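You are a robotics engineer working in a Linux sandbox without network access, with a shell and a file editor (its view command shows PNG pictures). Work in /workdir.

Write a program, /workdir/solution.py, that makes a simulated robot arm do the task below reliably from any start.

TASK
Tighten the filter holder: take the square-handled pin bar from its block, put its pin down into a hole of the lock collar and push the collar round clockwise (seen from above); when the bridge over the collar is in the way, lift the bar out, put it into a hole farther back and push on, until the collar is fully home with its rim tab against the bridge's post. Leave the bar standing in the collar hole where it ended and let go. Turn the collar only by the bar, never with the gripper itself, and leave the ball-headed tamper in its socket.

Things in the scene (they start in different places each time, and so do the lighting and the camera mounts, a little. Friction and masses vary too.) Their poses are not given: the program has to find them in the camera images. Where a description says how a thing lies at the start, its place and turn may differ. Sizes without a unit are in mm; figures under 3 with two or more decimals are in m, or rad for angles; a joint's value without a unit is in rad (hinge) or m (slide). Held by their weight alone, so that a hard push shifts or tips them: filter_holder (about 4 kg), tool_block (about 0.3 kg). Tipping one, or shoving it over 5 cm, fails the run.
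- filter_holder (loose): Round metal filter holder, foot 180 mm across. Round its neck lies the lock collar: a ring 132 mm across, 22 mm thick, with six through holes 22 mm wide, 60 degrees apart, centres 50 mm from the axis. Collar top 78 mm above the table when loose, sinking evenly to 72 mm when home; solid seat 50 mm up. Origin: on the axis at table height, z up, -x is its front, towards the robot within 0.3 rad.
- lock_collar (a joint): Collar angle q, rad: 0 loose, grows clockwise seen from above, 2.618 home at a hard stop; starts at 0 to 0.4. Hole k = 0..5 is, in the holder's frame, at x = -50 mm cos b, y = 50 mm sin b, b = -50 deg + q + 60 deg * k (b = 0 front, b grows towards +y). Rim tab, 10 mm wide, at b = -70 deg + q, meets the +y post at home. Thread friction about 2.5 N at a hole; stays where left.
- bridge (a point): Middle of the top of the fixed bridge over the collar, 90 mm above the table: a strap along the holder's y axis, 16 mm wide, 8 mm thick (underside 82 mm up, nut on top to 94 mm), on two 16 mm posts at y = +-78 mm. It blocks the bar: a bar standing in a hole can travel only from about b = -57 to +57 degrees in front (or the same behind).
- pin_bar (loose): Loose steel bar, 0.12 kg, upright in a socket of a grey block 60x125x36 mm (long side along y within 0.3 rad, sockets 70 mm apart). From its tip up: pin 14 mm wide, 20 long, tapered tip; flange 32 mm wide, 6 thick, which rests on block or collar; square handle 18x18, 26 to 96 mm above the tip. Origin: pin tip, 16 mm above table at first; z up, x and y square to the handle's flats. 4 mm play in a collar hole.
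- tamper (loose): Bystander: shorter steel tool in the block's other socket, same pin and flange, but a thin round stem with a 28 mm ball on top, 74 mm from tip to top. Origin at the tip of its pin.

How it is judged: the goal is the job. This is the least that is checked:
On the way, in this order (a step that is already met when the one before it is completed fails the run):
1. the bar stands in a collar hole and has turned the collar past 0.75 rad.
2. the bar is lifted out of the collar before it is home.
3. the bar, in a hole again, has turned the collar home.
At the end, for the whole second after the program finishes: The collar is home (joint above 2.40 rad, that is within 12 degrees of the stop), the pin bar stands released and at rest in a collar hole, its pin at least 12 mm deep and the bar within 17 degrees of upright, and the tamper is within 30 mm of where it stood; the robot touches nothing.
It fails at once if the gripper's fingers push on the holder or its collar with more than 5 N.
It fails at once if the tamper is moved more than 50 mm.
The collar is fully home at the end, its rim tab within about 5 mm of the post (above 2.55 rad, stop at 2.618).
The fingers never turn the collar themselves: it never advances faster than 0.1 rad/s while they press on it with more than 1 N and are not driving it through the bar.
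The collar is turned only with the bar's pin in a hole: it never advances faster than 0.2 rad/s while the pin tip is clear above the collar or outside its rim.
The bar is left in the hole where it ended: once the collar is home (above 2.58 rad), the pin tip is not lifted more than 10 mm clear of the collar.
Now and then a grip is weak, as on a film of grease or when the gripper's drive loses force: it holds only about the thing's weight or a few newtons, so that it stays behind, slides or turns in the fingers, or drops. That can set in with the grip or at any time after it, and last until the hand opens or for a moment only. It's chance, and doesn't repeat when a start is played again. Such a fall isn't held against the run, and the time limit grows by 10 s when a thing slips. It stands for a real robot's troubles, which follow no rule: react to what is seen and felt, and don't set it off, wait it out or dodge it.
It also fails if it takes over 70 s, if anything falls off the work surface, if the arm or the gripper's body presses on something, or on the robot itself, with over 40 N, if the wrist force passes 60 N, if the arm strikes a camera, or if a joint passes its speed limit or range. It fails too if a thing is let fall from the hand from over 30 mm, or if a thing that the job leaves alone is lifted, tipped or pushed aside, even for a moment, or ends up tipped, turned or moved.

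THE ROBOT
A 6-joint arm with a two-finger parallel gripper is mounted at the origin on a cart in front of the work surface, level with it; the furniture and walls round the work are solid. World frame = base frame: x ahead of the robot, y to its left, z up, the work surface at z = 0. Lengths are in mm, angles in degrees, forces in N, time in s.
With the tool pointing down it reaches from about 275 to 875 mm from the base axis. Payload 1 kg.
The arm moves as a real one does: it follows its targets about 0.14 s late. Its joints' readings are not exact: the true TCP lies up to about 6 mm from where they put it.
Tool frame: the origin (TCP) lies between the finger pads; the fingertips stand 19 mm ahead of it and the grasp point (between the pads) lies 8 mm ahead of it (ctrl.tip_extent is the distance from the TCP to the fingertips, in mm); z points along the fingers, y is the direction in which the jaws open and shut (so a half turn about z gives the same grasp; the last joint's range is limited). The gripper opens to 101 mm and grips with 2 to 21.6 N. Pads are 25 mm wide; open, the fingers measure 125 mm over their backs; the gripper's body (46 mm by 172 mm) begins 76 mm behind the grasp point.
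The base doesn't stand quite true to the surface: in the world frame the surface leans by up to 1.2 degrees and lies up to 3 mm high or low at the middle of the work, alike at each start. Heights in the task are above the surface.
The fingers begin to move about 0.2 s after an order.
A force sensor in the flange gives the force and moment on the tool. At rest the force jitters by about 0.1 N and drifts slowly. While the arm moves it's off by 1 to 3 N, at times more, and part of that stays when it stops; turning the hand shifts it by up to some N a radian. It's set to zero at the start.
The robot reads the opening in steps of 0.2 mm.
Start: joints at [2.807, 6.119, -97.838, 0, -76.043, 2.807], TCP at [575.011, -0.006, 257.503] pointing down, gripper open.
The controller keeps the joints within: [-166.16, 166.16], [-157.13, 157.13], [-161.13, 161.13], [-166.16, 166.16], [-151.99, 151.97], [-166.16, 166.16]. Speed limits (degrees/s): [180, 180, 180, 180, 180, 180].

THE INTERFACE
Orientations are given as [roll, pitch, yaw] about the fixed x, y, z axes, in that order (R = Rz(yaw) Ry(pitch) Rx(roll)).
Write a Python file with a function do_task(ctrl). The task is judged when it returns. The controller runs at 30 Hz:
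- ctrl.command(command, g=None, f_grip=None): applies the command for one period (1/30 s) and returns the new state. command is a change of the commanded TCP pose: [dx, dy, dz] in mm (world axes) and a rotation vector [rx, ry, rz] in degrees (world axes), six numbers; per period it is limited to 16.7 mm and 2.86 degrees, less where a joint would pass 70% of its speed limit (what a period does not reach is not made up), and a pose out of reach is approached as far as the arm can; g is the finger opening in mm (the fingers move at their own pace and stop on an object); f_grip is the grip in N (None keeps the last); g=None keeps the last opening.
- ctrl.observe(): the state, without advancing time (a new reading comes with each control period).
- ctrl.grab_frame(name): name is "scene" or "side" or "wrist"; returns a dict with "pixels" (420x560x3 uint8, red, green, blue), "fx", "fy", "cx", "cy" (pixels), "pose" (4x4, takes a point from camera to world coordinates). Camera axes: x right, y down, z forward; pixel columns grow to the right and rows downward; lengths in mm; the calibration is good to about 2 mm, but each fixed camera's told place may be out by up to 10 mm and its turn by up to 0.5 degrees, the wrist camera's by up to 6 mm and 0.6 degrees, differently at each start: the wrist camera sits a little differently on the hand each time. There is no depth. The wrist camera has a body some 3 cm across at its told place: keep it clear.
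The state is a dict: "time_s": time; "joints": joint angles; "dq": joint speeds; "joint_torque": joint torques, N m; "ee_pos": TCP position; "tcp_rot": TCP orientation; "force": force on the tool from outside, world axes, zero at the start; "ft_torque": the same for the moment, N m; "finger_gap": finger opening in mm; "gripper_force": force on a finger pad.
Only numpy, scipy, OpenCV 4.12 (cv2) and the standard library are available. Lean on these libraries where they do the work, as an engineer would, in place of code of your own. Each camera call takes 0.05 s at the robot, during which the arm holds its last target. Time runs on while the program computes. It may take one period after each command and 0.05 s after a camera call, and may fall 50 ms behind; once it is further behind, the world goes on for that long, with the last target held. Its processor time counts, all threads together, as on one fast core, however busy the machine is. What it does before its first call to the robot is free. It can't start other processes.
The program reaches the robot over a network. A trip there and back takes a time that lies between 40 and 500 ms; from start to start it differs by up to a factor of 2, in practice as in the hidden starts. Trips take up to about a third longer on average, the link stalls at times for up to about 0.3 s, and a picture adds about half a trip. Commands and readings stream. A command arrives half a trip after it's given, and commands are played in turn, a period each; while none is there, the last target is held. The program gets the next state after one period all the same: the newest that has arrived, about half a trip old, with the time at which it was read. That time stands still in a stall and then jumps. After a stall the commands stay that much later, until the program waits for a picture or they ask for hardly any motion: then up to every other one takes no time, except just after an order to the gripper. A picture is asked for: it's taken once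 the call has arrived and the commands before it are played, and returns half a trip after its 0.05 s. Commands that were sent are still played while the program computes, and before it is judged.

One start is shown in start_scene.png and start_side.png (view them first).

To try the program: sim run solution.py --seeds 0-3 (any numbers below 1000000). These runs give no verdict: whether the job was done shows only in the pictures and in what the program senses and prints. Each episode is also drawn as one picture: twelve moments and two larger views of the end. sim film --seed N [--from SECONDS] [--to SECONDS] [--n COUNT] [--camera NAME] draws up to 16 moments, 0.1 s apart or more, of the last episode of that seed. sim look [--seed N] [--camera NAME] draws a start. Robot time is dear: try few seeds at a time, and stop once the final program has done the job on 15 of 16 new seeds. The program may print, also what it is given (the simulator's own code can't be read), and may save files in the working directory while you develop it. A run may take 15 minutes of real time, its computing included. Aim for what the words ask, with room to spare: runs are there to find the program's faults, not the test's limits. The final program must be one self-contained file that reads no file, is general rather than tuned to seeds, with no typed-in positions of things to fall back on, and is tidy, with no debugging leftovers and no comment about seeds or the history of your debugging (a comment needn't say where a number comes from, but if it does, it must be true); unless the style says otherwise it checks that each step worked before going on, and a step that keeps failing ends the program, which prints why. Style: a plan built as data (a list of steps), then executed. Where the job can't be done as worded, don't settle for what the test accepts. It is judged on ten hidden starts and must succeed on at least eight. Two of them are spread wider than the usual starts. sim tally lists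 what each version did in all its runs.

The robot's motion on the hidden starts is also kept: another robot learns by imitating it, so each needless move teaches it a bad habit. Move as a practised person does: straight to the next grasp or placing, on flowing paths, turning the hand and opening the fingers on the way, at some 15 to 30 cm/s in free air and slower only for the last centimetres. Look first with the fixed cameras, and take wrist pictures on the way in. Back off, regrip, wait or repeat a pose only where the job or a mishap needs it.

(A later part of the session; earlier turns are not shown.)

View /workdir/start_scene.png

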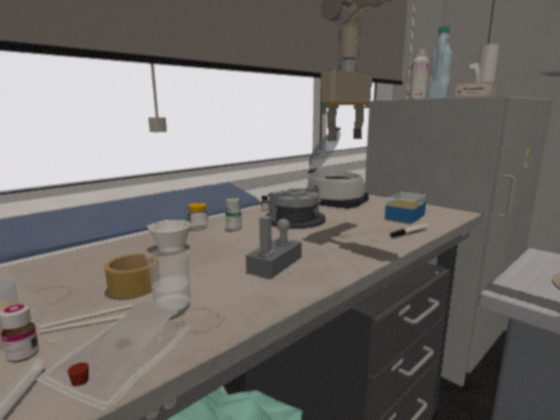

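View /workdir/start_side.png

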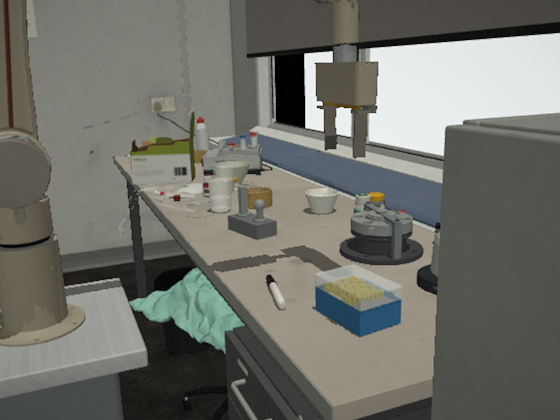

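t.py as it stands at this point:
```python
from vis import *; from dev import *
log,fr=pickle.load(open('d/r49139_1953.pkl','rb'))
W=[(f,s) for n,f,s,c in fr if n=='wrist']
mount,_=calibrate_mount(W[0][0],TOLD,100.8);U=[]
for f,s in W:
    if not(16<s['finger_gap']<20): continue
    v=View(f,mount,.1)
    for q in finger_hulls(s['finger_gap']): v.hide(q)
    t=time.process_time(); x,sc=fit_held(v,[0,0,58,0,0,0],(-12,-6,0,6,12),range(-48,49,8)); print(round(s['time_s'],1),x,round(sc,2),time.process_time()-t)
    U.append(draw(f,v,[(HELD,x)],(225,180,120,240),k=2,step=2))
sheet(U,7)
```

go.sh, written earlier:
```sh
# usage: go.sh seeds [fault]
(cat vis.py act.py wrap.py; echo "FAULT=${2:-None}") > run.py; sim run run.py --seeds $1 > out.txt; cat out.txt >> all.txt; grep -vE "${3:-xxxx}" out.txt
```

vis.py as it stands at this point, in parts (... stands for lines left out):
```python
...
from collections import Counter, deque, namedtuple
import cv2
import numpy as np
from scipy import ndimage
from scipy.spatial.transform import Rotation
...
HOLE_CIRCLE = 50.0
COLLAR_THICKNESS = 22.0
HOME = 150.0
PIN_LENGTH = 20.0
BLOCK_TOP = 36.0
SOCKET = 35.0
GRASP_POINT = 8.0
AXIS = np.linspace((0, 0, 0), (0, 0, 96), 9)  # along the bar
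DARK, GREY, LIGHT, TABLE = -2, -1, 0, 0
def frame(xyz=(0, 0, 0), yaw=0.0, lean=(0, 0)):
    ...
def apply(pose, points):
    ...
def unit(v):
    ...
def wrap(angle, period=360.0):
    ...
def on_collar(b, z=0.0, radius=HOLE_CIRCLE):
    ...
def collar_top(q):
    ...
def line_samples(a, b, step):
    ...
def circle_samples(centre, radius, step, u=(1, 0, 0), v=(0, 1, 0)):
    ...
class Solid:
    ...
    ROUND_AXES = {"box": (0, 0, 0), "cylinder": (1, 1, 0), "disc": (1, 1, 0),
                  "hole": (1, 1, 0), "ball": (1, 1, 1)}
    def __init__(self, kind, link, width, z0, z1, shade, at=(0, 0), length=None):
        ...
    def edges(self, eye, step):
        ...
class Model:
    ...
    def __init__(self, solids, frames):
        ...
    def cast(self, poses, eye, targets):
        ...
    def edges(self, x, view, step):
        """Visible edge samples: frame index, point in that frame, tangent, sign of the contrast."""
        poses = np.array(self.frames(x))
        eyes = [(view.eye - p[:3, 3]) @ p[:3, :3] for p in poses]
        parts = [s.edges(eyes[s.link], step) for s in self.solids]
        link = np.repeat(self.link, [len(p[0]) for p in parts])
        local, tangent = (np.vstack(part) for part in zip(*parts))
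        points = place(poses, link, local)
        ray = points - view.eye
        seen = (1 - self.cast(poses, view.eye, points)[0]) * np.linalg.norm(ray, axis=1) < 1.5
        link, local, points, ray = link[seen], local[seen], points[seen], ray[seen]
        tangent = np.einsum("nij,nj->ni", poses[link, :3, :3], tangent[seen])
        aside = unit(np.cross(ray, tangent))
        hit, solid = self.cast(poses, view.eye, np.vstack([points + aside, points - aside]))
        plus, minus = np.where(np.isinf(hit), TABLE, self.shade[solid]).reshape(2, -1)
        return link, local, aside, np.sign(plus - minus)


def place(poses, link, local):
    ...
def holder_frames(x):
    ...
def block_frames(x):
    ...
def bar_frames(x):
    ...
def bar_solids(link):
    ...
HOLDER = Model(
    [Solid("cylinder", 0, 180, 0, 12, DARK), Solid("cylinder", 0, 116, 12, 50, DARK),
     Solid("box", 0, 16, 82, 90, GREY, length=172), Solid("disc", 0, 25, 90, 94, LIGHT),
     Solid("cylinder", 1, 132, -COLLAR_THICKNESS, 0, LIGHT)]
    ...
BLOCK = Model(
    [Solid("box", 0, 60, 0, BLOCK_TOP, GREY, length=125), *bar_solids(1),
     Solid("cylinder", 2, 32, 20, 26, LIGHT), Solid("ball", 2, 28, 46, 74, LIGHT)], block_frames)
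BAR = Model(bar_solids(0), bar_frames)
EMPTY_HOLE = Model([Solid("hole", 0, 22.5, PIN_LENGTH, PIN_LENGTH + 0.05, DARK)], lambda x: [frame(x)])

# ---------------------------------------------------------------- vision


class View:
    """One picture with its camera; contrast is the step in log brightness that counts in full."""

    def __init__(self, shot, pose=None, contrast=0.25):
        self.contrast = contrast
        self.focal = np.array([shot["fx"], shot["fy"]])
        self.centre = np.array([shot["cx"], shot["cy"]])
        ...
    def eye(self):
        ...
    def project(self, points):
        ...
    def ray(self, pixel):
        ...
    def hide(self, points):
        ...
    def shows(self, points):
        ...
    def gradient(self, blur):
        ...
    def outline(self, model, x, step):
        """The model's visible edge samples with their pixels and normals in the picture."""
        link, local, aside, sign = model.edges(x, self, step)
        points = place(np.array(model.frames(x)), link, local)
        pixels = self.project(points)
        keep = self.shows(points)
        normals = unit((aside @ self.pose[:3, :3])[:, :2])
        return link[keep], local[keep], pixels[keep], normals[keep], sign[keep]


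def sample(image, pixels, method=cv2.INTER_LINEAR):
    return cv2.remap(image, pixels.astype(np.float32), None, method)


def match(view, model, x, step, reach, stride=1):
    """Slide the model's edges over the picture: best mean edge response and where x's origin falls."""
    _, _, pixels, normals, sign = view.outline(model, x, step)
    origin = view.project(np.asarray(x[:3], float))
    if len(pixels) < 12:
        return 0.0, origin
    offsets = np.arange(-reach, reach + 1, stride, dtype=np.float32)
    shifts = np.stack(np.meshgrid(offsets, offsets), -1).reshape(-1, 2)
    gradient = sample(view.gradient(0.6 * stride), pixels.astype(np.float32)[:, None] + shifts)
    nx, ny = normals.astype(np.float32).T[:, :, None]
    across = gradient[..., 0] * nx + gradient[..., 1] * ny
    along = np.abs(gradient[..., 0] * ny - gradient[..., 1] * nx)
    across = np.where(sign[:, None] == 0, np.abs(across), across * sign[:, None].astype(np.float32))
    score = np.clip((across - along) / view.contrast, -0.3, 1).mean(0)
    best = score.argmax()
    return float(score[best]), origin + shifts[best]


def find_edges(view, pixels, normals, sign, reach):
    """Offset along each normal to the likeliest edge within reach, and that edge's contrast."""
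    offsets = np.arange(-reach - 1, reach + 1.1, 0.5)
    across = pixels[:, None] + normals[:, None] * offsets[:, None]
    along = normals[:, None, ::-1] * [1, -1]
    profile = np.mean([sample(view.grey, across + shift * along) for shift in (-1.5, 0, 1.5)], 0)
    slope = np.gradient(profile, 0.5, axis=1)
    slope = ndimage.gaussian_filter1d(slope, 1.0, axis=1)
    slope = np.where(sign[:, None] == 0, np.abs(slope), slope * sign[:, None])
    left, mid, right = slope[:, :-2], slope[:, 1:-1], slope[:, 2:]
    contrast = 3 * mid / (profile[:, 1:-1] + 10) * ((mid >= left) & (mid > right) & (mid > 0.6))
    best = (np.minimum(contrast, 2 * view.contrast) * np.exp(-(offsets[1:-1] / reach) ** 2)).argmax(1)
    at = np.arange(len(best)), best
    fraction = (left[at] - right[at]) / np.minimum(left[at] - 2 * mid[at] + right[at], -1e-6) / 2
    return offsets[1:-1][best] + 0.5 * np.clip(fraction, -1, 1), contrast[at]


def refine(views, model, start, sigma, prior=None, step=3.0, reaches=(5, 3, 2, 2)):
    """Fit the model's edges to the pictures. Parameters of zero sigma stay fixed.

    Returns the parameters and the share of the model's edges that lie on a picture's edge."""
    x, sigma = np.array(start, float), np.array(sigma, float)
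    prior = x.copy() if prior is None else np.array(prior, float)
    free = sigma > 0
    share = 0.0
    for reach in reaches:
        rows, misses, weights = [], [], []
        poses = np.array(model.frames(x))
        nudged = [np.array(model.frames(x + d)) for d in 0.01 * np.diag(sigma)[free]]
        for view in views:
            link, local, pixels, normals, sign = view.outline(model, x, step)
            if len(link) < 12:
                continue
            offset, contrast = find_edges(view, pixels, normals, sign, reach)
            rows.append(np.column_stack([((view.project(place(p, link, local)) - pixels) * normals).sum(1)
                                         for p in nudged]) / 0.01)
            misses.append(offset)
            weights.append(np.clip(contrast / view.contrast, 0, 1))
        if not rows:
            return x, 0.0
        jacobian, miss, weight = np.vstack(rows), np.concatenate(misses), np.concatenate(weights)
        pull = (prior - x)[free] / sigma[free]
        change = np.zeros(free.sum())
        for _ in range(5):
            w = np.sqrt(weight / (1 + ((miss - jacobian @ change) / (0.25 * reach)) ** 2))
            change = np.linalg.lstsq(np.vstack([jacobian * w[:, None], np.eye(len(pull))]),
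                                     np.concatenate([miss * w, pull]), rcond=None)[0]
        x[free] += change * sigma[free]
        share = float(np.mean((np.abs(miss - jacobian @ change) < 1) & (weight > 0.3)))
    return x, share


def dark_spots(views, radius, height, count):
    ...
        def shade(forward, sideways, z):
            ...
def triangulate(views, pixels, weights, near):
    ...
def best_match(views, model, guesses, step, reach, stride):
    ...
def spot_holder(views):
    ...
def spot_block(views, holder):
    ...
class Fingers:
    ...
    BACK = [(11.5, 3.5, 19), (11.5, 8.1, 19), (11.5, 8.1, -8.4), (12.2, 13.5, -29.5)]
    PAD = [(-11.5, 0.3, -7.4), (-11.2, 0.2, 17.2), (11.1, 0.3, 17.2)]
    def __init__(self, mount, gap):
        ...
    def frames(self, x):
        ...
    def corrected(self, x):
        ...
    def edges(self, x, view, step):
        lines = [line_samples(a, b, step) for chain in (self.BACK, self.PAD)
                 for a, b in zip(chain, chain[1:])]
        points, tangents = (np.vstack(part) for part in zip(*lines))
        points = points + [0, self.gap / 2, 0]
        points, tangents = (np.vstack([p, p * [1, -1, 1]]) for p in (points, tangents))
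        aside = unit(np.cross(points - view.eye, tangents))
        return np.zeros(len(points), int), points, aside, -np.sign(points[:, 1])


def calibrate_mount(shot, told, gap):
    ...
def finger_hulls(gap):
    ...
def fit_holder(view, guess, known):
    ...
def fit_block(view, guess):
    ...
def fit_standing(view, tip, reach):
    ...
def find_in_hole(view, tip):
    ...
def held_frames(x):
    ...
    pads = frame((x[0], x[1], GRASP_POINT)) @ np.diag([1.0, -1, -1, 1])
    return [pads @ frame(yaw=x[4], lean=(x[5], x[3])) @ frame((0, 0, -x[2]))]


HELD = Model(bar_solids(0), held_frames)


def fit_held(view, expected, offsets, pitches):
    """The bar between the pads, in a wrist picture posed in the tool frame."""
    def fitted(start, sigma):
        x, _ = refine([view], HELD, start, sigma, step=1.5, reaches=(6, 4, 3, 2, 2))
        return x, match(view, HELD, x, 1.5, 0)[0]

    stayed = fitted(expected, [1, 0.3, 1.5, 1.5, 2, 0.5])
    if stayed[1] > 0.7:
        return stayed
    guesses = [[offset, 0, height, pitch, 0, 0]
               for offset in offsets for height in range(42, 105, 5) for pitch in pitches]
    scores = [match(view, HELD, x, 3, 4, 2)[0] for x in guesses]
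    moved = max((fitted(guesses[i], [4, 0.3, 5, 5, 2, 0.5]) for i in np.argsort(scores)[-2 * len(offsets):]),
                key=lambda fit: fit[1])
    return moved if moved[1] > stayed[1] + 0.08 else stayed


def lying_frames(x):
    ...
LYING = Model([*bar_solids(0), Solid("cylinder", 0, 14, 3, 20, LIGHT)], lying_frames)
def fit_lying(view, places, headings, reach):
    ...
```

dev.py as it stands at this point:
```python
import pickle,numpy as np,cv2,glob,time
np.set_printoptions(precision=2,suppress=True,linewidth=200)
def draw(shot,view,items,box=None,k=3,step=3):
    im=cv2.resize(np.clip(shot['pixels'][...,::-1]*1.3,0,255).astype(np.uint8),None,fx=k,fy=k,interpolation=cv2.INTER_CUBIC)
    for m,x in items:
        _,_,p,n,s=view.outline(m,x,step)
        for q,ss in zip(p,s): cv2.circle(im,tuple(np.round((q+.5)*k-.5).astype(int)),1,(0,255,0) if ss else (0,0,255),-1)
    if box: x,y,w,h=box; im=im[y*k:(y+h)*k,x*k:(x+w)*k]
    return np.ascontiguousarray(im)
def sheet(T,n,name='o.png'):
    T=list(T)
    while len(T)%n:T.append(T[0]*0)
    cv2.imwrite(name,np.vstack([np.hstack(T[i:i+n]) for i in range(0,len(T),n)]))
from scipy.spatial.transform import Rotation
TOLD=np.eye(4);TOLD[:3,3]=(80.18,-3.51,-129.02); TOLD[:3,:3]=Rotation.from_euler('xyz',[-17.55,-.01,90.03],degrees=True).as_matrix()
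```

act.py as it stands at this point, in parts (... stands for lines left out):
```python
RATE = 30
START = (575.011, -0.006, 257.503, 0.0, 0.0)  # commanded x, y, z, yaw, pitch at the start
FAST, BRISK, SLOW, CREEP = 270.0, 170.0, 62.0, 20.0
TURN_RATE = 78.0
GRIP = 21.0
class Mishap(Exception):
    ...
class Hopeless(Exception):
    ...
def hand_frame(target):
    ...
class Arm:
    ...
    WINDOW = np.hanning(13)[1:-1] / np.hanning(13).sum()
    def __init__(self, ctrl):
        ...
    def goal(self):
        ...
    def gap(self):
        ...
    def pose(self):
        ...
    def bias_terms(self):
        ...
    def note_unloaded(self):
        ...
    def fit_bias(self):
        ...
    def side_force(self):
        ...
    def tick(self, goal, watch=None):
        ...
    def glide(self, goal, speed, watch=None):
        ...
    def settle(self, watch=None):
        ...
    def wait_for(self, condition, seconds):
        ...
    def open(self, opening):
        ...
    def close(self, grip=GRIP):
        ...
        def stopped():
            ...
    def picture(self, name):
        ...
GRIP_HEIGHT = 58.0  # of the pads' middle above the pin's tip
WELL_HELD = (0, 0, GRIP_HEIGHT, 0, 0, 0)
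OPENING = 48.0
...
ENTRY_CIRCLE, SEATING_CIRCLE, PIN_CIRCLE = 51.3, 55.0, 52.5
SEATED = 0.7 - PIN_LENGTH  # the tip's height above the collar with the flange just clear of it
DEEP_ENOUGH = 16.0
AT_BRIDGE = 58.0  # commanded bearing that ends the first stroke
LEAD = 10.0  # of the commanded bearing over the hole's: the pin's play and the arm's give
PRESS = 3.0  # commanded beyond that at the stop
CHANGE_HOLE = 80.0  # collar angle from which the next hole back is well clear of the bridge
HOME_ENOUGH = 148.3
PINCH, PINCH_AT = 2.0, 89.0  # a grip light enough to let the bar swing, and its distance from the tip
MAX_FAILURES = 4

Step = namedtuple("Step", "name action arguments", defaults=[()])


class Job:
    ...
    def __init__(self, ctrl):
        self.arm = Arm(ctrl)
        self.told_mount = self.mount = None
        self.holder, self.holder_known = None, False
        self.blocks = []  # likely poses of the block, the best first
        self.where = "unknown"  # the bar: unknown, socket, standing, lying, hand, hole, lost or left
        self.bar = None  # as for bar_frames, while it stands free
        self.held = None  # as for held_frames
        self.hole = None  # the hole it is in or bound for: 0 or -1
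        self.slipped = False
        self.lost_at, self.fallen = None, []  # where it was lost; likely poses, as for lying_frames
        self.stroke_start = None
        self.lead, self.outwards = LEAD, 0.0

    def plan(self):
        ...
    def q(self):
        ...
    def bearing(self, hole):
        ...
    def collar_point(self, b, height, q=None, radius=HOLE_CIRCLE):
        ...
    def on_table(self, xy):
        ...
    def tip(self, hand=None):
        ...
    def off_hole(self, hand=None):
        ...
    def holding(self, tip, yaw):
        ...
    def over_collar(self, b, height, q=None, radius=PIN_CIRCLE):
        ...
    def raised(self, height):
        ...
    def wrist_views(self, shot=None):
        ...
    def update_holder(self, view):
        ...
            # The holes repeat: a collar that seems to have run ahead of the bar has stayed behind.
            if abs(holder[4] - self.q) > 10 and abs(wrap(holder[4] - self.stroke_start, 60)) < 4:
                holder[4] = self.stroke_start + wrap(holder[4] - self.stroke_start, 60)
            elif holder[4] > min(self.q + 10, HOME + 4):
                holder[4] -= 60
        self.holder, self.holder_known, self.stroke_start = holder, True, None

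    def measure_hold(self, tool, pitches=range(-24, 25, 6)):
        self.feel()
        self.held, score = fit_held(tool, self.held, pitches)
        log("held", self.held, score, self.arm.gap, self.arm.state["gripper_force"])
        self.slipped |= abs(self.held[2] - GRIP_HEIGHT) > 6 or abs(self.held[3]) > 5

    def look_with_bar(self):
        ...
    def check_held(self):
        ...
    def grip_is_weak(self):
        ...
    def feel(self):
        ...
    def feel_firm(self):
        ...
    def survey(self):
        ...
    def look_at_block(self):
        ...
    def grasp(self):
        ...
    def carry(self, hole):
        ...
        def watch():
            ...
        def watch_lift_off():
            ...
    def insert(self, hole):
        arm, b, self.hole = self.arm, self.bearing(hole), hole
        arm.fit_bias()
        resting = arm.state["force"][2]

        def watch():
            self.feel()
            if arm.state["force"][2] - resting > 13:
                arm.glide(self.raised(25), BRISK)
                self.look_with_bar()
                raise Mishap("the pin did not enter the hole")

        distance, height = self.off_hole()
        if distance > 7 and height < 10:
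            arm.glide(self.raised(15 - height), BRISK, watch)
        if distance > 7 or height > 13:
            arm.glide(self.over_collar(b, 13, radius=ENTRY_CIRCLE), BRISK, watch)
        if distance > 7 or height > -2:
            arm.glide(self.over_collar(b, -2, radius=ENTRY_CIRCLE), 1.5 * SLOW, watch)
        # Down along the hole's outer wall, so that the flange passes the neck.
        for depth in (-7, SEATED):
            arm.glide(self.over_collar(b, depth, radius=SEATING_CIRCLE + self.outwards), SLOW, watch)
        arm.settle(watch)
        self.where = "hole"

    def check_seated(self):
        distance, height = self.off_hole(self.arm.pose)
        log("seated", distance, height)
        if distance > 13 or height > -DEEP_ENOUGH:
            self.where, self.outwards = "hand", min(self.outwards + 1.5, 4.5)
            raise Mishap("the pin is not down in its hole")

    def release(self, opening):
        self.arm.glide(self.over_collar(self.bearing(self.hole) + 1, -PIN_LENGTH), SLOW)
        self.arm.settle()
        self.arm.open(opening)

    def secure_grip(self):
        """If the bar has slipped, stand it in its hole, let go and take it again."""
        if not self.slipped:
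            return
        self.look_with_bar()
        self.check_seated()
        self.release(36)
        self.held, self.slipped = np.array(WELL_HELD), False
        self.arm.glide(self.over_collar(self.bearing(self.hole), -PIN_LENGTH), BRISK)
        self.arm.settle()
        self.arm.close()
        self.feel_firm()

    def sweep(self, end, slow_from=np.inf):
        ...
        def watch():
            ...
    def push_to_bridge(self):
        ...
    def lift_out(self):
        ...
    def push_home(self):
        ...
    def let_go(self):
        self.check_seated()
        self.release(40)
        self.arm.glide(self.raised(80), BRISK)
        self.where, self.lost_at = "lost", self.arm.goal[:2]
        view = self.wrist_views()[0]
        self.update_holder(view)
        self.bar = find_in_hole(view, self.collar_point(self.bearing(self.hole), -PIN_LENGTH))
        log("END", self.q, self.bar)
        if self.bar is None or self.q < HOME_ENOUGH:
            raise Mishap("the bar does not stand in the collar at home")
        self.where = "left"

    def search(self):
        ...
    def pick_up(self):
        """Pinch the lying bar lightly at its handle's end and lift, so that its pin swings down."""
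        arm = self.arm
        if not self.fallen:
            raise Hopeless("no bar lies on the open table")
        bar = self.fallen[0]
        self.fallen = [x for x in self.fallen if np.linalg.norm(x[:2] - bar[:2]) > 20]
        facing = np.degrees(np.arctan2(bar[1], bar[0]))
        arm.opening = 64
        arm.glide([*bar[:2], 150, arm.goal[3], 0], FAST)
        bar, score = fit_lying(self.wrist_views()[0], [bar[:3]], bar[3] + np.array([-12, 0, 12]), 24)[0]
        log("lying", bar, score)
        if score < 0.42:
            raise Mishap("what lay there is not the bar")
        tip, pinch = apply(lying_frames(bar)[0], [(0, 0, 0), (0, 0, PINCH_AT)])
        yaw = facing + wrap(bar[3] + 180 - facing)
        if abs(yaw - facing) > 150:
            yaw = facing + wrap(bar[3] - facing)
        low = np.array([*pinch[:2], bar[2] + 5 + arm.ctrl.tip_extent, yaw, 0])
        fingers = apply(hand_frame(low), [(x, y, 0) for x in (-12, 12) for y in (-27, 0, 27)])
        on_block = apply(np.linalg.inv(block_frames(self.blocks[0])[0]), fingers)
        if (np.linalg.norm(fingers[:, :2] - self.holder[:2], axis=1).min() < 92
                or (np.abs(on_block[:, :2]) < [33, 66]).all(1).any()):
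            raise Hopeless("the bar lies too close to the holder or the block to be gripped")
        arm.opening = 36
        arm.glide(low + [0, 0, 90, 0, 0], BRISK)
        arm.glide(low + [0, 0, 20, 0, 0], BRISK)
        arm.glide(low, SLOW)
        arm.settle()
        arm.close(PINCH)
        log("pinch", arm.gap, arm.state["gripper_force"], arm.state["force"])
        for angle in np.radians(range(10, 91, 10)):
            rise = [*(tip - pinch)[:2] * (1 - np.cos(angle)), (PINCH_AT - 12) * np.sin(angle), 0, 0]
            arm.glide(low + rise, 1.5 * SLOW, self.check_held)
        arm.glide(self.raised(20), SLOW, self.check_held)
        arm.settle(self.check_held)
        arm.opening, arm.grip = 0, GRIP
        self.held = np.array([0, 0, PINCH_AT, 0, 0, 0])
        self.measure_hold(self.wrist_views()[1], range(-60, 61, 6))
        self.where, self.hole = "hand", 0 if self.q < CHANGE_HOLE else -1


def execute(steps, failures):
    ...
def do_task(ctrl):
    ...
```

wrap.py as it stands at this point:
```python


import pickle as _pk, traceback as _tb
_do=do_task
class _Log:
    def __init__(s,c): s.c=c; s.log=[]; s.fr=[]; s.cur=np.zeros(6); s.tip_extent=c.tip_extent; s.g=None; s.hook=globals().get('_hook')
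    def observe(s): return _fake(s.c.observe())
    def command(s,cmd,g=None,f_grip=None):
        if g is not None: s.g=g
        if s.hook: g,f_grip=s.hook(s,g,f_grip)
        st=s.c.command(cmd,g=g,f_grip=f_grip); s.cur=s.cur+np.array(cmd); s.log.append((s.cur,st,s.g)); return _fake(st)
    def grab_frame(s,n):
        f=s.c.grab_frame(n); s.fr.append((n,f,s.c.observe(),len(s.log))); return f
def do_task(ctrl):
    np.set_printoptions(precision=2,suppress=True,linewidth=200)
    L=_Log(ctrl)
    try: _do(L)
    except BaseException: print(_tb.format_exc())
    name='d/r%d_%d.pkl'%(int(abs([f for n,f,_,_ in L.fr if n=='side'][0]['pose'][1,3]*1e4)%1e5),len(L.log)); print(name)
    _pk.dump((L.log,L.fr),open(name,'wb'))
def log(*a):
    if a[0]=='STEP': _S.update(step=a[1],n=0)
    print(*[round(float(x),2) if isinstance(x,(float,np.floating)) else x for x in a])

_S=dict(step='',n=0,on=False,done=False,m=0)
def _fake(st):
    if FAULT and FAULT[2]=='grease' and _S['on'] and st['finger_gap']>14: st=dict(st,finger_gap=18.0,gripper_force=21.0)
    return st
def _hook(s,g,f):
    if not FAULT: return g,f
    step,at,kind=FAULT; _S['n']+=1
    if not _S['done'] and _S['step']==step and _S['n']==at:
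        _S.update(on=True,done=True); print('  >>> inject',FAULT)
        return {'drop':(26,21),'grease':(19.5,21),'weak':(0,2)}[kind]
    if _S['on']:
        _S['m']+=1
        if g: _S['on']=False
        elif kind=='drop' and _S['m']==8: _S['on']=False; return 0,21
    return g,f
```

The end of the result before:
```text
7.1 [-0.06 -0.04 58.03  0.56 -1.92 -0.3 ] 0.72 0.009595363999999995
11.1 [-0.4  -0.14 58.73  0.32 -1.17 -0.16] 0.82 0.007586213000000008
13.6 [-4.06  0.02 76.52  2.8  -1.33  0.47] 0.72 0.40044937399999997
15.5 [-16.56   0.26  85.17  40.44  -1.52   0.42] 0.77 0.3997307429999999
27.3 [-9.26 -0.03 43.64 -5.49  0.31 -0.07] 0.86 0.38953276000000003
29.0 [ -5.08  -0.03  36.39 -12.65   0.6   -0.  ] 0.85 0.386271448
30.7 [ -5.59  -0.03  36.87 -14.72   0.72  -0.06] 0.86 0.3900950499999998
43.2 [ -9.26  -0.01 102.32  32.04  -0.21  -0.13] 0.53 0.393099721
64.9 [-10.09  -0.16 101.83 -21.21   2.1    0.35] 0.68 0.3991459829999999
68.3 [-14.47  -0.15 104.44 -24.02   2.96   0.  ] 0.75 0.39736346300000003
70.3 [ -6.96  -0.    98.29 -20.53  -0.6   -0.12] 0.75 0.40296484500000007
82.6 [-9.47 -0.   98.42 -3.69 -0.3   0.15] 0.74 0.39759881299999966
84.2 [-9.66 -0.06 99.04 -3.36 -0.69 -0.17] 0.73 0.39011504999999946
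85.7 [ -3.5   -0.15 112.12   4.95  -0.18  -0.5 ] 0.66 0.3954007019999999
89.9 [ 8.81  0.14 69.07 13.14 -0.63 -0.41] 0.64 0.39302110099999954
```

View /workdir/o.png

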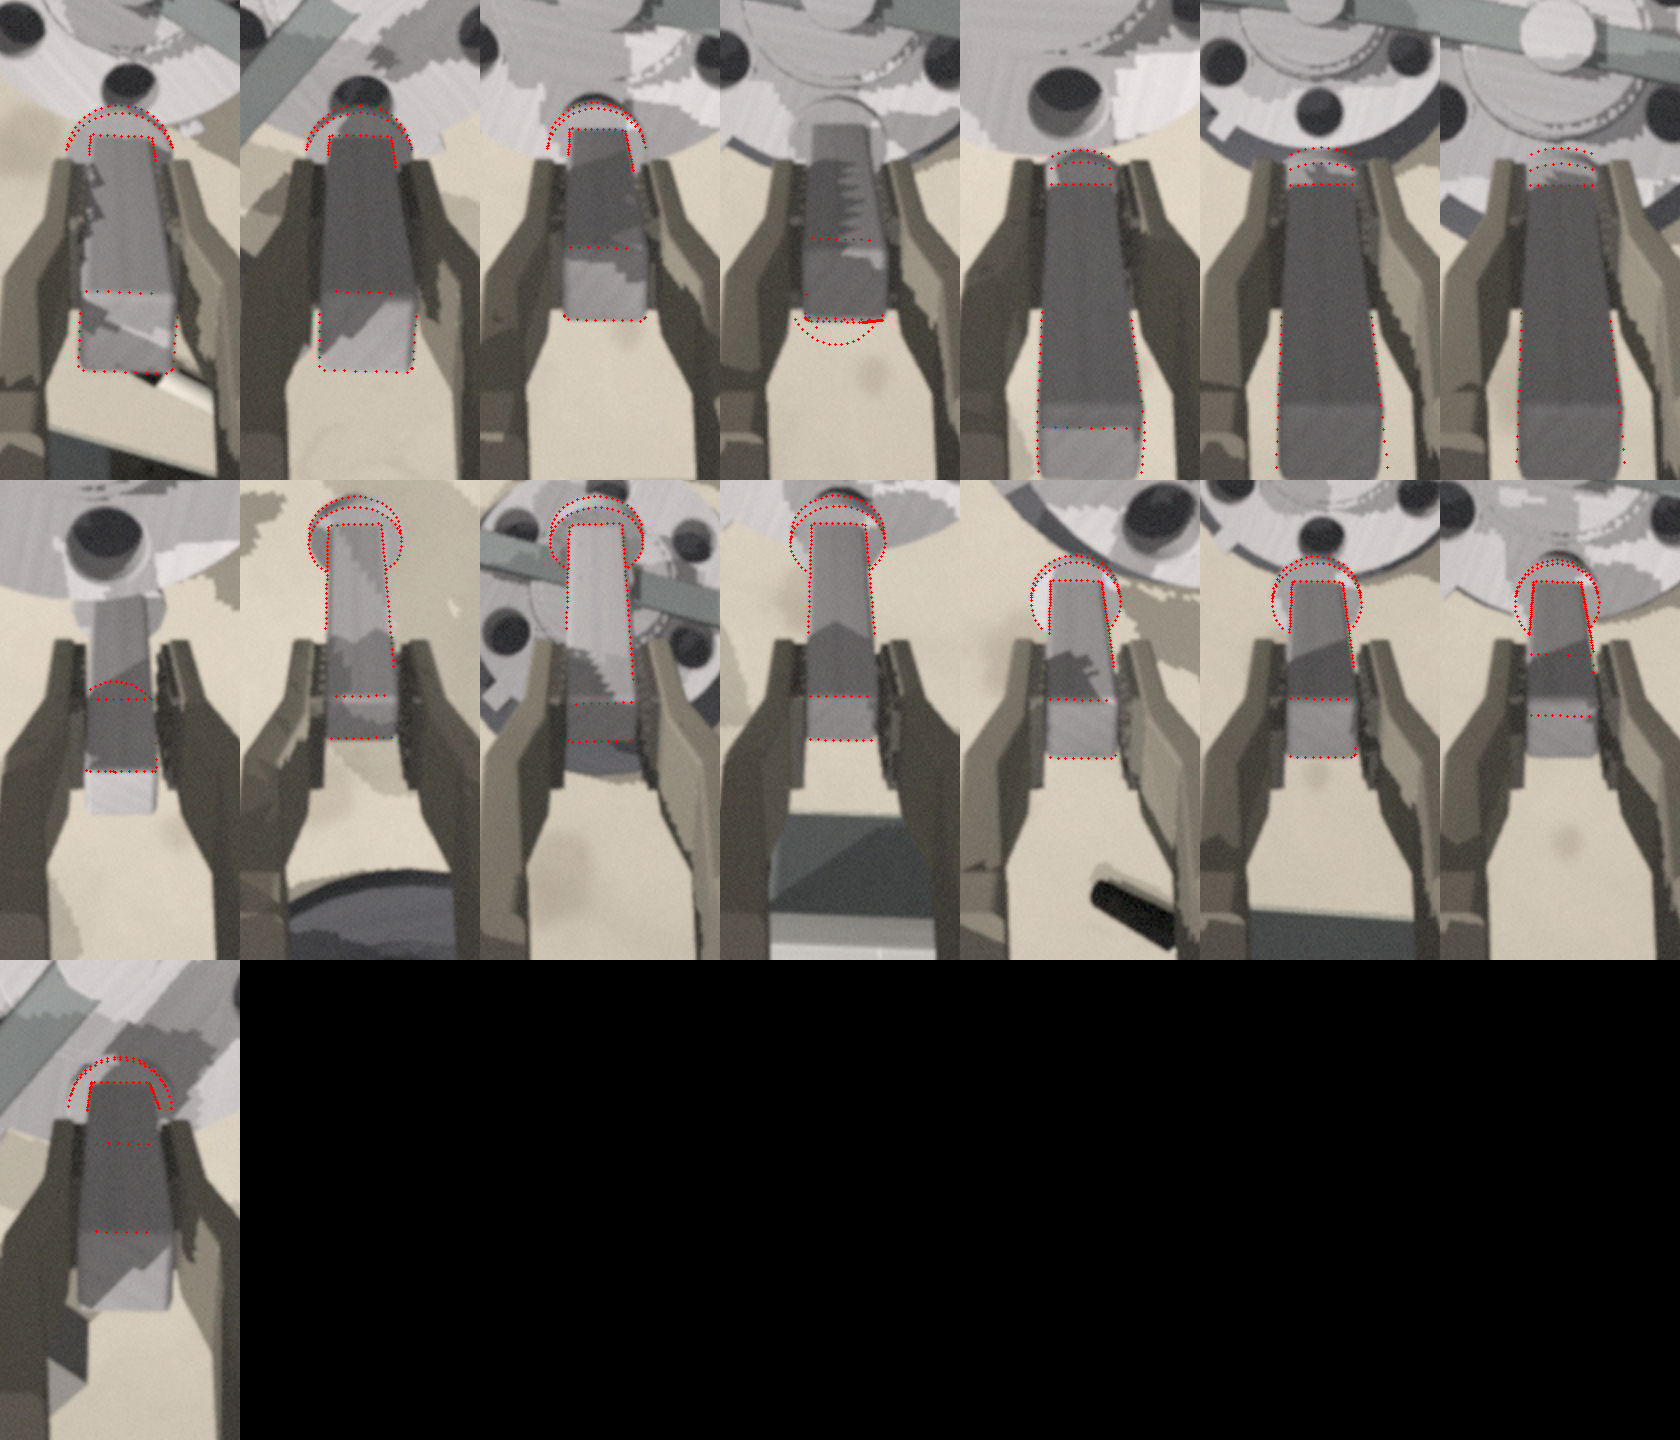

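```bash
cd /workdir; python3 - <<'E'
s=open('vis.py').read()
s=s.replace('''        aside = unit(np.cross(ray, tangent))
        hit, solid = self.cast(poses, view.eye, np.vstack([points + aside, points - aside]))''','''        aside = np.cross(unit(ray), tangent)
        hit, solid = self.cast(poses, view.eye, np.vstack([points + unit(aside), points - unit(aside)]))''')
s=s.replace('''frame index, point in that frame, tangent, sign of the contrast."""''','''frame index, point in that frame, direction across the edge as
        seen (short where the edge is foreshortened), and the sign of the contrast that way."""''')
s=s.replace("aside = unit(np.cross(points - view.eye, tangents))","aside = np.cross(unit(points - view.eye), tangents)")
s=s.replace('''        return link[keep], local[keep], pixels[keep], normals[keep], sign[keep]
''','''        length = step * self.focal[0] * np.linalg.norm(aside, axis=1) / np.linalg.norm(points - self.eye, axis=1)
        return Outline(*(part[keep] for part in (link, local, pixels, normals, sign, length)))
''')
s=s.replace('''class View:''','''Outline = namedtuple("Outline", "link local pixels normals sign length")


class View:''')
s=s.replace("with their pixels and normals in the picture","with their pixels, normals and lengths in the picture")
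a=s.index('def match('); b=s.index('def find_edges')
s=s[:a]+'''def responses(view, outline, reach, stride):
    """Shifts of an outline over the picture, and how well each sample meets an edge at each."""
    offsets = np.arange(-reach, reach + 1, stride, dtype=np.float32)
    shifts = np.stack(np.meshgrid(offsets, offsets), -1).reshape(-1, 2)
    gradient = sample(view.gradient(0.6 * stride), outline.pixels.astype(np.float32)[:, None] + shifts)
    nx, ny = outline.normals.astype(np.float32).T[:, :, None]
    sign = outline.sign.astype(np.float32)[:, None]
    across = gradient[..., 0] * nx + gradient[..., 1] * ny
    along = np.abs(gradient[..., 0] * ny - gradient[..., 1] * nx)
    across = np.where(sign == 0, np.abs(across), across * sign)
    return shifts, np.clip((across - along) / view.contrast, -0.3, 1)


def match(view, model, x, step, reach, stride=1):
    """The best mean response of the model's edges, and the pixel where its origin then falls."""
    outline, origin = view.outline(model, x, step), view.project(np.asarray(x[:3], float))
    if len(outline.link) < 12:
        return 0.0, origin
    shifts, response = responses(view, outline, reach, stride)
    score = response.mean(0)
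    return float(score.max()), origin + shifts[score.argmax()]


def evidence(view, model, x, step, reach=0, stride=1):
    """Pixels of edge that the model explains, less a toll on those it expects in vain."""
    outline = view.outline(model, x, step)
    if len(outline.link) < 12:
        return 0.0
    return float((outline.length @ (responses(view, outline, reach, stride)[1] - 0.15)).max())


'''+s[b:]
s=s.replace("link, local, pixels, normals, sign = view.outline(model, x, step)","link, local, pixels, normals, sign, _ = view.outline(model, x, step)")
s=s.replace("return x, match(view, HELD, x, 1.5, 0)[0]","return x, evidence(view, HELD, x, 1.5)")
s=s.replace("    if stayed[1] > 0.7:\n        return stayed\n","")
s=s.replace("scores = [match(view, HELD, x, 3, 4, 2)[0] for","scores = [evidence(view, HELD, x, 3, 4, 2) for")
s=s.replace("    return moved if moved[1] > stayed[1] + 0.08 else stayed","    log('stay/move', stayed[1], moved[1])\n    return moved if moved[1] > 1.15 * stayed[1] + 15 else stayed")
open('vis.py','w').write(s)
E
sed -i 's/_,_,p,n,s=view.outline/_,_,p,n,s,_=view.outline/' dev.py
sed -i '1a import vis; vis.log=lambda *a:print(a[0],np.round(a[1:]),end=" ")' t.py; OMP_NUM_THREADS=1 python3 t.py
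cat > t2.py <<'E'
import vis
from vis import *; from dev import *
R=[]; vis.log=lambda *a:R.append(a[1:])
for p in sorted(glob.glob('d/r*.pkl')):
    log,fr=pickle.load(open(p,'rb'))
    W=[(f,s) for n,f,s,c in fr if n=='wrist']
    if len(log)>470 or len(log)<390 or '48822' in p: continue
    mount,_=calibrate_mount(W[0][0],TOLD,100.8)
    for f,s in W:
        if not(16<s['finger_gap']<20): continue
        v=View(f,mount,.1)
        for q in finger_hulls(s['finger_gap']): v.hide(q)
        x,sc=fit_held(v,[0,0,58,0,0,0],(0,),range(-24,25,6)); R[-1]=[*R[-1],*x]
R=np.array(R); print(len(R),R.min(0),R.max(0),R.mean(0),R.std(0),(R[:,1]-R[:,0]).max())
E
OMP_NUM_THREADS=1 python3 t2.py
```

View /workdir/o.png

```text
stay/move [200. 202.] 7.1 [-0.06 -0.04 58.03  0.56 -1.92 -0.3 ] 200.36 0.430938395
stay/move [222. 222.] 11.1 [-0.4  -0.14 58.73  0.32 -1.17 -0.16] 222.47 0.43342906699999995
stay/move [ 98. 161.] 13.6 [-4.06  0.02 76.52  2.8  -1.33  0.47] 160.62 0.4516524940000002
stay/move [ 64. 199.] 15.5 [-3.71  0.29 76.47  0.4  -2.95  0.05] 199.05 0.44849072300000015
stay/move [ 24. 194.] 27.3 [-9.26 -0.03 43.64 -5.49  0.31 -0.07] 194.26 0.43669575799999993
stay/move [  7. 189.] 29.0 [-10.04  -0.14  45.92  -2.61   0.25   0.01] 188.76 0.4314423660000002
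stay/move [ 47. 187.] 30.7 [-9.77 -0.14 45.91 -2.71  0.31  0.01] 187.0 0.4256857030000001
stay/move [ 34. 157.] 43.2 [-22.65   0.12  92.06 -14.41   0.46  -0.99] 157.46 0.436353977
stay/move [-34. 213.] 64.9 [-10.09  -0.16 101.83 -21.21   2.1    0.35] 212.83 0.4381865890000003
stay/move [-12. 234.] 68.3 [-14.47  -0.15 104.44 -24.02   2.96   0.  ] 234.43 0.43613469800000004
stay/move [-37. 233.] 70.3 [ -6.96  -0.    98.29 -20.53  -0.6   -0.12] 232.77 0.4448975209999997
stay/move [ 14. 191.] 82.6 [-10.17   0.02  99.27  -3.97  -0.59   0.2 ] 190.76 0.4387848390000002
stay/move [ -8. 192.] 84.2 [-10.32  -0.04  99.92  -3.68  -0.85  -0.16] 191.6 0.4327910460000002
stay/move [-25. 155.] 85.7 [-9.5  -0.04 98.65 -4.23  0.49 -0.18] 155.42 0.4382889790000002
stay/move [ 53. 159.] 89.9 [ 2.54 -0.03 60.86  0.01 -0.48 -0.6 ] 159.09 0.4410912790000001
47 [71.54 81.32 -0.32 -0.39 56.69 -1.82 -4.09 -1.15] [255.21 259.62   1.07  -0.05  59.18   0.88   2.37   0.34] [186.65 186.4    0.3   -0.2   58.32   0.11  -0.18  -0.21] [40.09 40.45  0.38  0.08  0.5   0.41  1.39  0.28] 9.784760726946146
```

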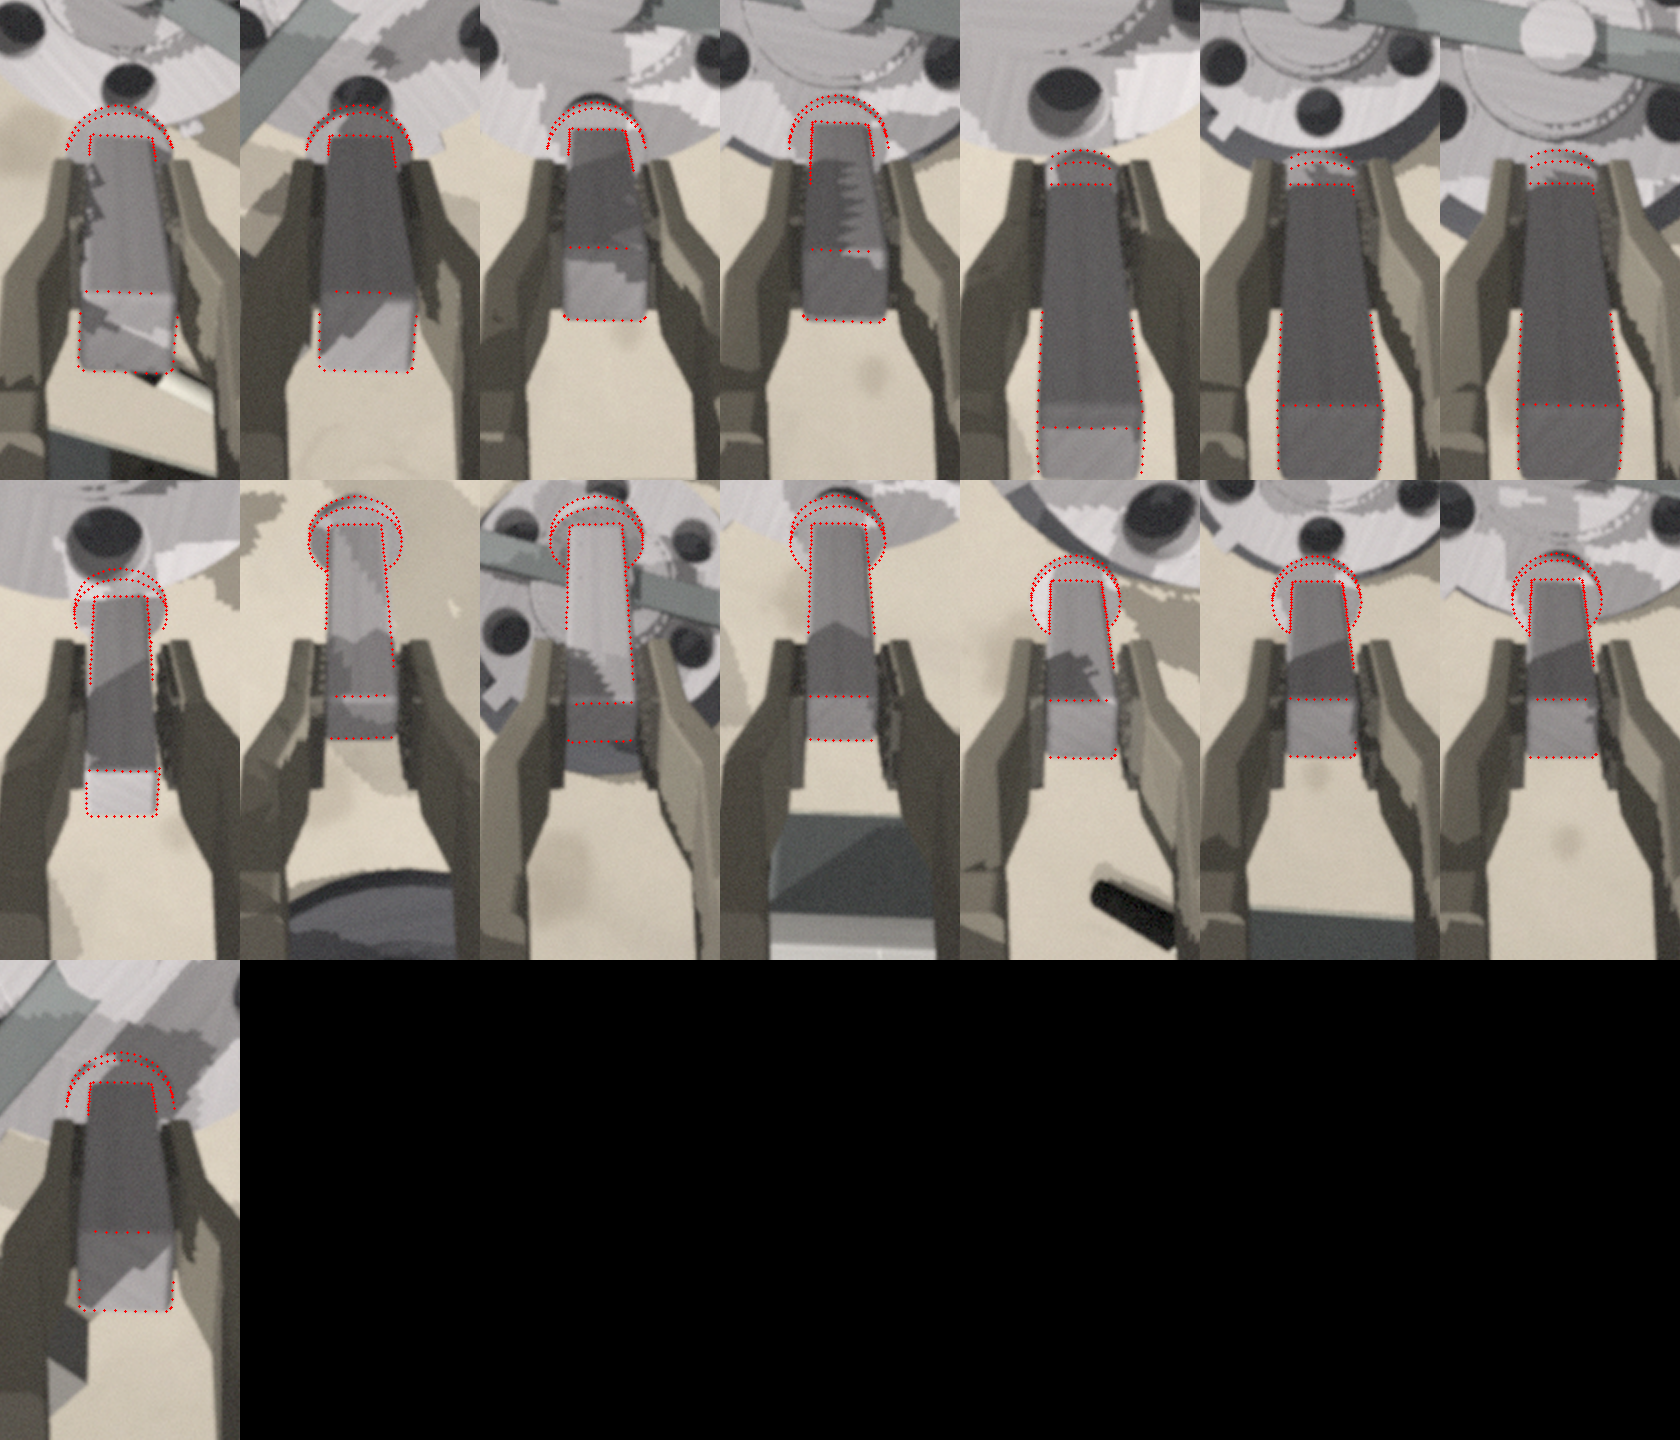

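```bash
cd /workdir; python3 - <<'E'
s=open('vis.py').read()
s=s.replace("def fit_held(view, expected, offsets, pitches):","def fit_held(view, expected):")
a=s.index('    guesses = [[offset, 0, height'); b=s.index("    log('stay/move'")
s=s[:a]+'''    if stayed[1] > 130:
        return stayed
    guesses = [[offset, 0, height, pitch, 0, 0] for offset in range(-12, 13, 6)
               for height in range(42, 105, 5) for pitch in range(-48, 41, 8)]
    scores = [evidence(view, HELD, x, 3, 4, 2) for x in guesses]
    moved = max((fitted(guesses[i], [4, 0.3, 5, 5, 2, 0.5]) for i in np.argsort(scores)[-10:]),
                key=lambda fit: fit[1])
'''+s[b:]
s=s.replace("1.15 * stayed[1] + 15","stayed[1] + 35")
open('vis.py','w').write(s)
s=open('act.py').read()
s=s.replace("def measure_hold(self, tool, pitches=range(-24, 25, 6)):","def measure_hold(self, tool):").replace("fit_held(tool, self.held, pitches)","fit_held(tool, self.held)").replace("[1], range(-60, 61, 6))","[1])")
s=s.replace("PINCH, PINCH_AT = 2.0, 89.0","PINCH, PINCH_AT = 2.3, 84.0")
s=s.replace('''        for depth in (-7, SEATED):
            arm.glide(self.over_collar(b, depth, radius=SEATING_CIRCLE + self.outwards), SLOW, watch)
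''','''        firmly = 3.0 if self.slipped or self.missed_seat else 0.0
        for depth in (-7, SEATED - firmly):
            arm.glide(self.over_collar(b, depth, radius=SEATING_CIRCLE + firmly), SLOW, watch)
''')
s=s.replace('self.where, self.outwards = "hand", min(self.outwards + 1.5, 4.5)','self.where, self.missed_seat = "hand", True')
s=s.replace("self.lead, self.outwards = LEAD, 0.0","self.lead = LEAD").replace("        self.slipped = False\n","        self.slipped = self.missed_seat = False\n")
s=s.replace('''    def release(self, opening):
        self.arm.glide(self.over_collar(self.bearing(self.hole) + 1, -PIN_LENGTH), SLOW)
''','''    def release(self, target, opening):
        """Take the load off the bar before opening, so that the arm does not spring and flick it."""
        self.arm.glide(target, SLOW)
''')
s=s.replace("self.release(36)",'self.release([*self.arm.state["ee_pos"], *self.arm.goal[3:]], 36)')
s=s.replace("self.release(40)","self.release(self.over_collar(self.bearing(self.hole) + 1, -PIN_LENGTH), 40)")
open('act.py','w').write(s)
s=open('wrap.py').read()
s=s.replace("        if g: _S['on']=False\n","        if g: _S['on']=False\n        elif kind=='grease' and step.startswith('carry') and _S['m']==16: _S['on']=False; return 0,21\n")
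open('wrap.py','w').write(s)
E
sed -i 's/,(0,),range(-24,25,6)); R\[-1\]=\[\*R\[-1\],\*x\]/); X.append(x)/; s/^R=\[\];/R=[];X=[];/; s/^R=np.array(R).*/print(np.round(R),np.min(X,0),np.max(X,0))/' t2.py; OMP_NUM_THREADS=1 python3 t2.py
F="survey|holder \[|block \[|drawn|1 run|printed|STEP (make|find the h|look)|lying\?"; sh go.sh 20 "('carry it over a hole',1,'grease')" "$F"; sh go.sh 23,26 "('put the pin in farther back',10,'drop')" "$F"; sh go.sh 27 "('carry it over a hole',26,'drop')" "$F"
```

```text
[[110. 113.]
 [ 72.  73.]
 [ 97.  98.]] [-0.32 -0.39 56.69 -1.82 -4.09 -1.15] [ 1.07 -0.05 59.18  0.88  2.37  0.34]
seed 20: ran (24.21 s, 1.48 s of it while the program computed)
  peaks (forces smoothed over 0.04 s; joint_speed as a share of its limit): {'wrist_N': 6.59, 'joint_speed': 0.45}
    STEP take the bar 3.71
    grasp 17.98 20.94 [-3.04 -1.21  0.79]
    STEP carry it over a hole 5.63
      >>> inject ('carry it over a hole', 1, 'grease')
    carry it over a hole: the bar left the fingers
    STEP find the bar again 6.64
    insocket 0.75
    STEP take the bar 8.02
    grasp 18.15 20.94 [-3.18 -1.57  0.99]
    STEP carry it over a hole 9.92
    stay/move 120.95 140.49
    held [-0.32 -0.34 58.81 -0.4  -0.89 -0.45] 120.95 18.15 20.95
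    STEP put the pin in 12.3
    STEP push to the bridge 13.88
    STEP lift the bar out 15.77
    held [ 0.06 -0.35 59.29  0.7  -0.77 -0.16] 198.85 18.15 20.95
    STEP put the pin in farther back 16.81
    STEP push home 18.53
    held [ 0.15 -0.28 59.03  0.95 -0.66 -0.46] 159.21 18.15 21.02
    home 11.84 5.93 [ 2.08 -6.4   1.86] [-4.62 -5.33 -2.07]
    seated 5.17 -21.47
    STEP let go 20.37
    seated 5.17 -21.47
    inhole 0.45 0.05
    END 150.08 [545.14 164.38  51.82 -38.07   0.6    0.1 ]
    The collar is home at 150.1 degrees and the bar stands in it.
    d/r48822_546.pkl
seed 23: ran (38.5 s, 6.26 s of it while the program computed)
  peaks (forces smoothed over 0.04 s; joint_speed as a share of its limit): {'wrist_N': 24.93, 'joint_speed': 0.47}
    STEP take the bar 3.16
    grasp 18.15 20.99 [-0.13 -0.88  0.71]
    STEP carry it over a hole 5.03
    held [-0.11 -0.04 58.05  0.56 -2.13 -0.31] 202.53 18.15 20.99
    STEP put the pin in 7.06
    STEP push to the bridge 8.16
    STEP lift the bar out 9.87
    held [-0.35 -0.17 58.61  0.42 -2.12 -0.13] 221.87 18.15 20.99
    STEP put the pin in farther back 10.95
      >>> inject ('put the pin in farther back', 10, 'drop')
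    stay/move 20.53 172.26
    held [-10.92   0.25  89.46  -1.37  -0.57  -0.2 ] 172.26 17.82 21.0
    put the pin in farther back: the pin did not enter the hole
    STEP put the pin in 13.47
    stay/move 90.39 180.09
    held [-5.64  0.1  84.12 -6.5   0.5  -0.75] 180.09 17.82 21.0
    seated 2.35 -17.21
    make sure of the grip: the bar left the fingers
    STEP find the bar again 18.58
    inhole 0.3 1.0
    inhole 0.4 1.0
    STEP pick the fallen bar up 20.68
    lying [524.8   68.86   2.86 173.07] 0.46
    pinch 17.98 2.29 [ 0.44 -0.92  0.35]
    stay/move -15.97 66.4
    held [ -3.87   0.19 112.11   0.05  -0.59  -0.05] 66.4 17.98 2.76
    STEP carry it over a hole 27.81
    stay/move 74.87 140.39
    held [-11.32   0.35  43.99   1.67  -1.29   0.68] 140.39 17.82 21.48
    STEP put the pin in 29.58
    stay/move 87.23 109.22
    held [-11.04   0.24  43.56   1.67  -0.68   1.2 ] 87.23 17.82 21.74
    seated 2.81 -12.31
    make sure of the grip: the pin is not down in its hole
    STEP put the pin in 32.16
    stay/move 89.48 104.34
    held [-11.01   0.08  43.09   2.08  -0.24   1.5 ] 89.48 17.82 21.77
    seated 3.07 -11.97
    make sure of the grip: the pin is not down in its hole
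    STEP put the pin in 34.29
    stay/move 91.42 109.98
    held [-10.93  -0.07  42.82   2.29   0.13   1.79] 91.42 17.82 21.78
    seated 2.75 -11.75
    make sure of the grip: the pin is not down in its hole
    Giving up: the step 'make sure of the grip' keeps failing.
    d/r49139_748.pkl
seed 26: ran (21.92 s, 1.64 s of it while the program computed)
  peaks (forces smoothed over 0.04 s; joint_speed as a share of its limit): {'wrist_N': 25.16, 'joint_speed': 0.45}
    STEP take the bar 3.13
    grasp 17.82 20.98 [ 0.01  0.09 -0.24]
    STEP carry it over a hole 5.07
    held [ 0.64 -0.   58.88  0.11  0.54 -0.02] 235.67 17.82 20.98
    STEP put the pin in 7.31
    STEP push to the bridge 8.37
    STEP lift the bar out 9.97
    held [ 0.87 -0.05 58.64  0.09  0.43  0.04] 248.57 17.82 20.98
    STEP put the pin in farther back 11.06
      >>> inject ('put the pin in farther back', 10, 'drop')
    stay/move 67.82 158.07
    held [ 0.28 -0.24 78.03  1.69 -0.33  1.02] 158.07 17.98 20.84
    seated 3.27 -23.95
    STEP push home 16.28
    held [ 1.15 -0.09 59.96  0.4  -0.53 -0.03] 185.91 17.98 20.98
    home 11.15 5.83 [-4.16 -5.19  4.29] [-4.52 -4.7  -0.61]
    seated 5.35 -22.22
    STEP let go 18.09
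    seated 5.35 -22.22
    inhole 0.82 0.34
    END 150.1 [499.88  42.25  53.16 -36.5    0.59  -0.27]
    The collar is home at 150.1 degrees and the bar stands in it.
    d/r27049_469.pkl
2 run
seed 27: ran (25.91 s, 4.15 s of it while the program computed)
  peaks (forces smoothed over 0.04 s; joint_speed as a share of its limit): {'wrist_N': 2.9, 'joint_speed': 0.43}
    STEP take the bar 3.45
    grasp 20.46 20.98 [-0.11  1.03  0.29]
    STEP carry it over a hole 5.47
      >>> inject ('carry it over a hole', 26, 'drop')
    carry it over a hole: the bar left the fingers
    STEP find the bar again 7.49
    inhole 0.23 0.98
    inhole 0.34 1.0
    STEP pick the fallen bar up 9.6
    lying [314.49 129.89  -1.46  91.91] 0.49
    pinch 0.49 0.0 [-6.35 -2.53  0.14]
    pick the fallen bar up: the bar left the fingers
    STEP find the bar again 16.5
    STEP pick the fallen bar up 18.96
    lying [318.9  147.09  -2.26 266.37] 0.4
    pick the fallen bar up: what lay there is not the bar
    STEP pick the fallen bar up 21.65
    lying [436.03 208.94  -3.53 214.37] 0.27
    pick the fallen bar up: what lay there is not the bar
    STEP pick the fallen bar up 23.06
    lying [316.29 285.07  -3.5  270.91] 0.41
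    pick the fallen bar up: what lay there is not the bar
    Giving up: the step 'pick the fallen bar up' keeps failing.
    d/r8372_440.pkl
```

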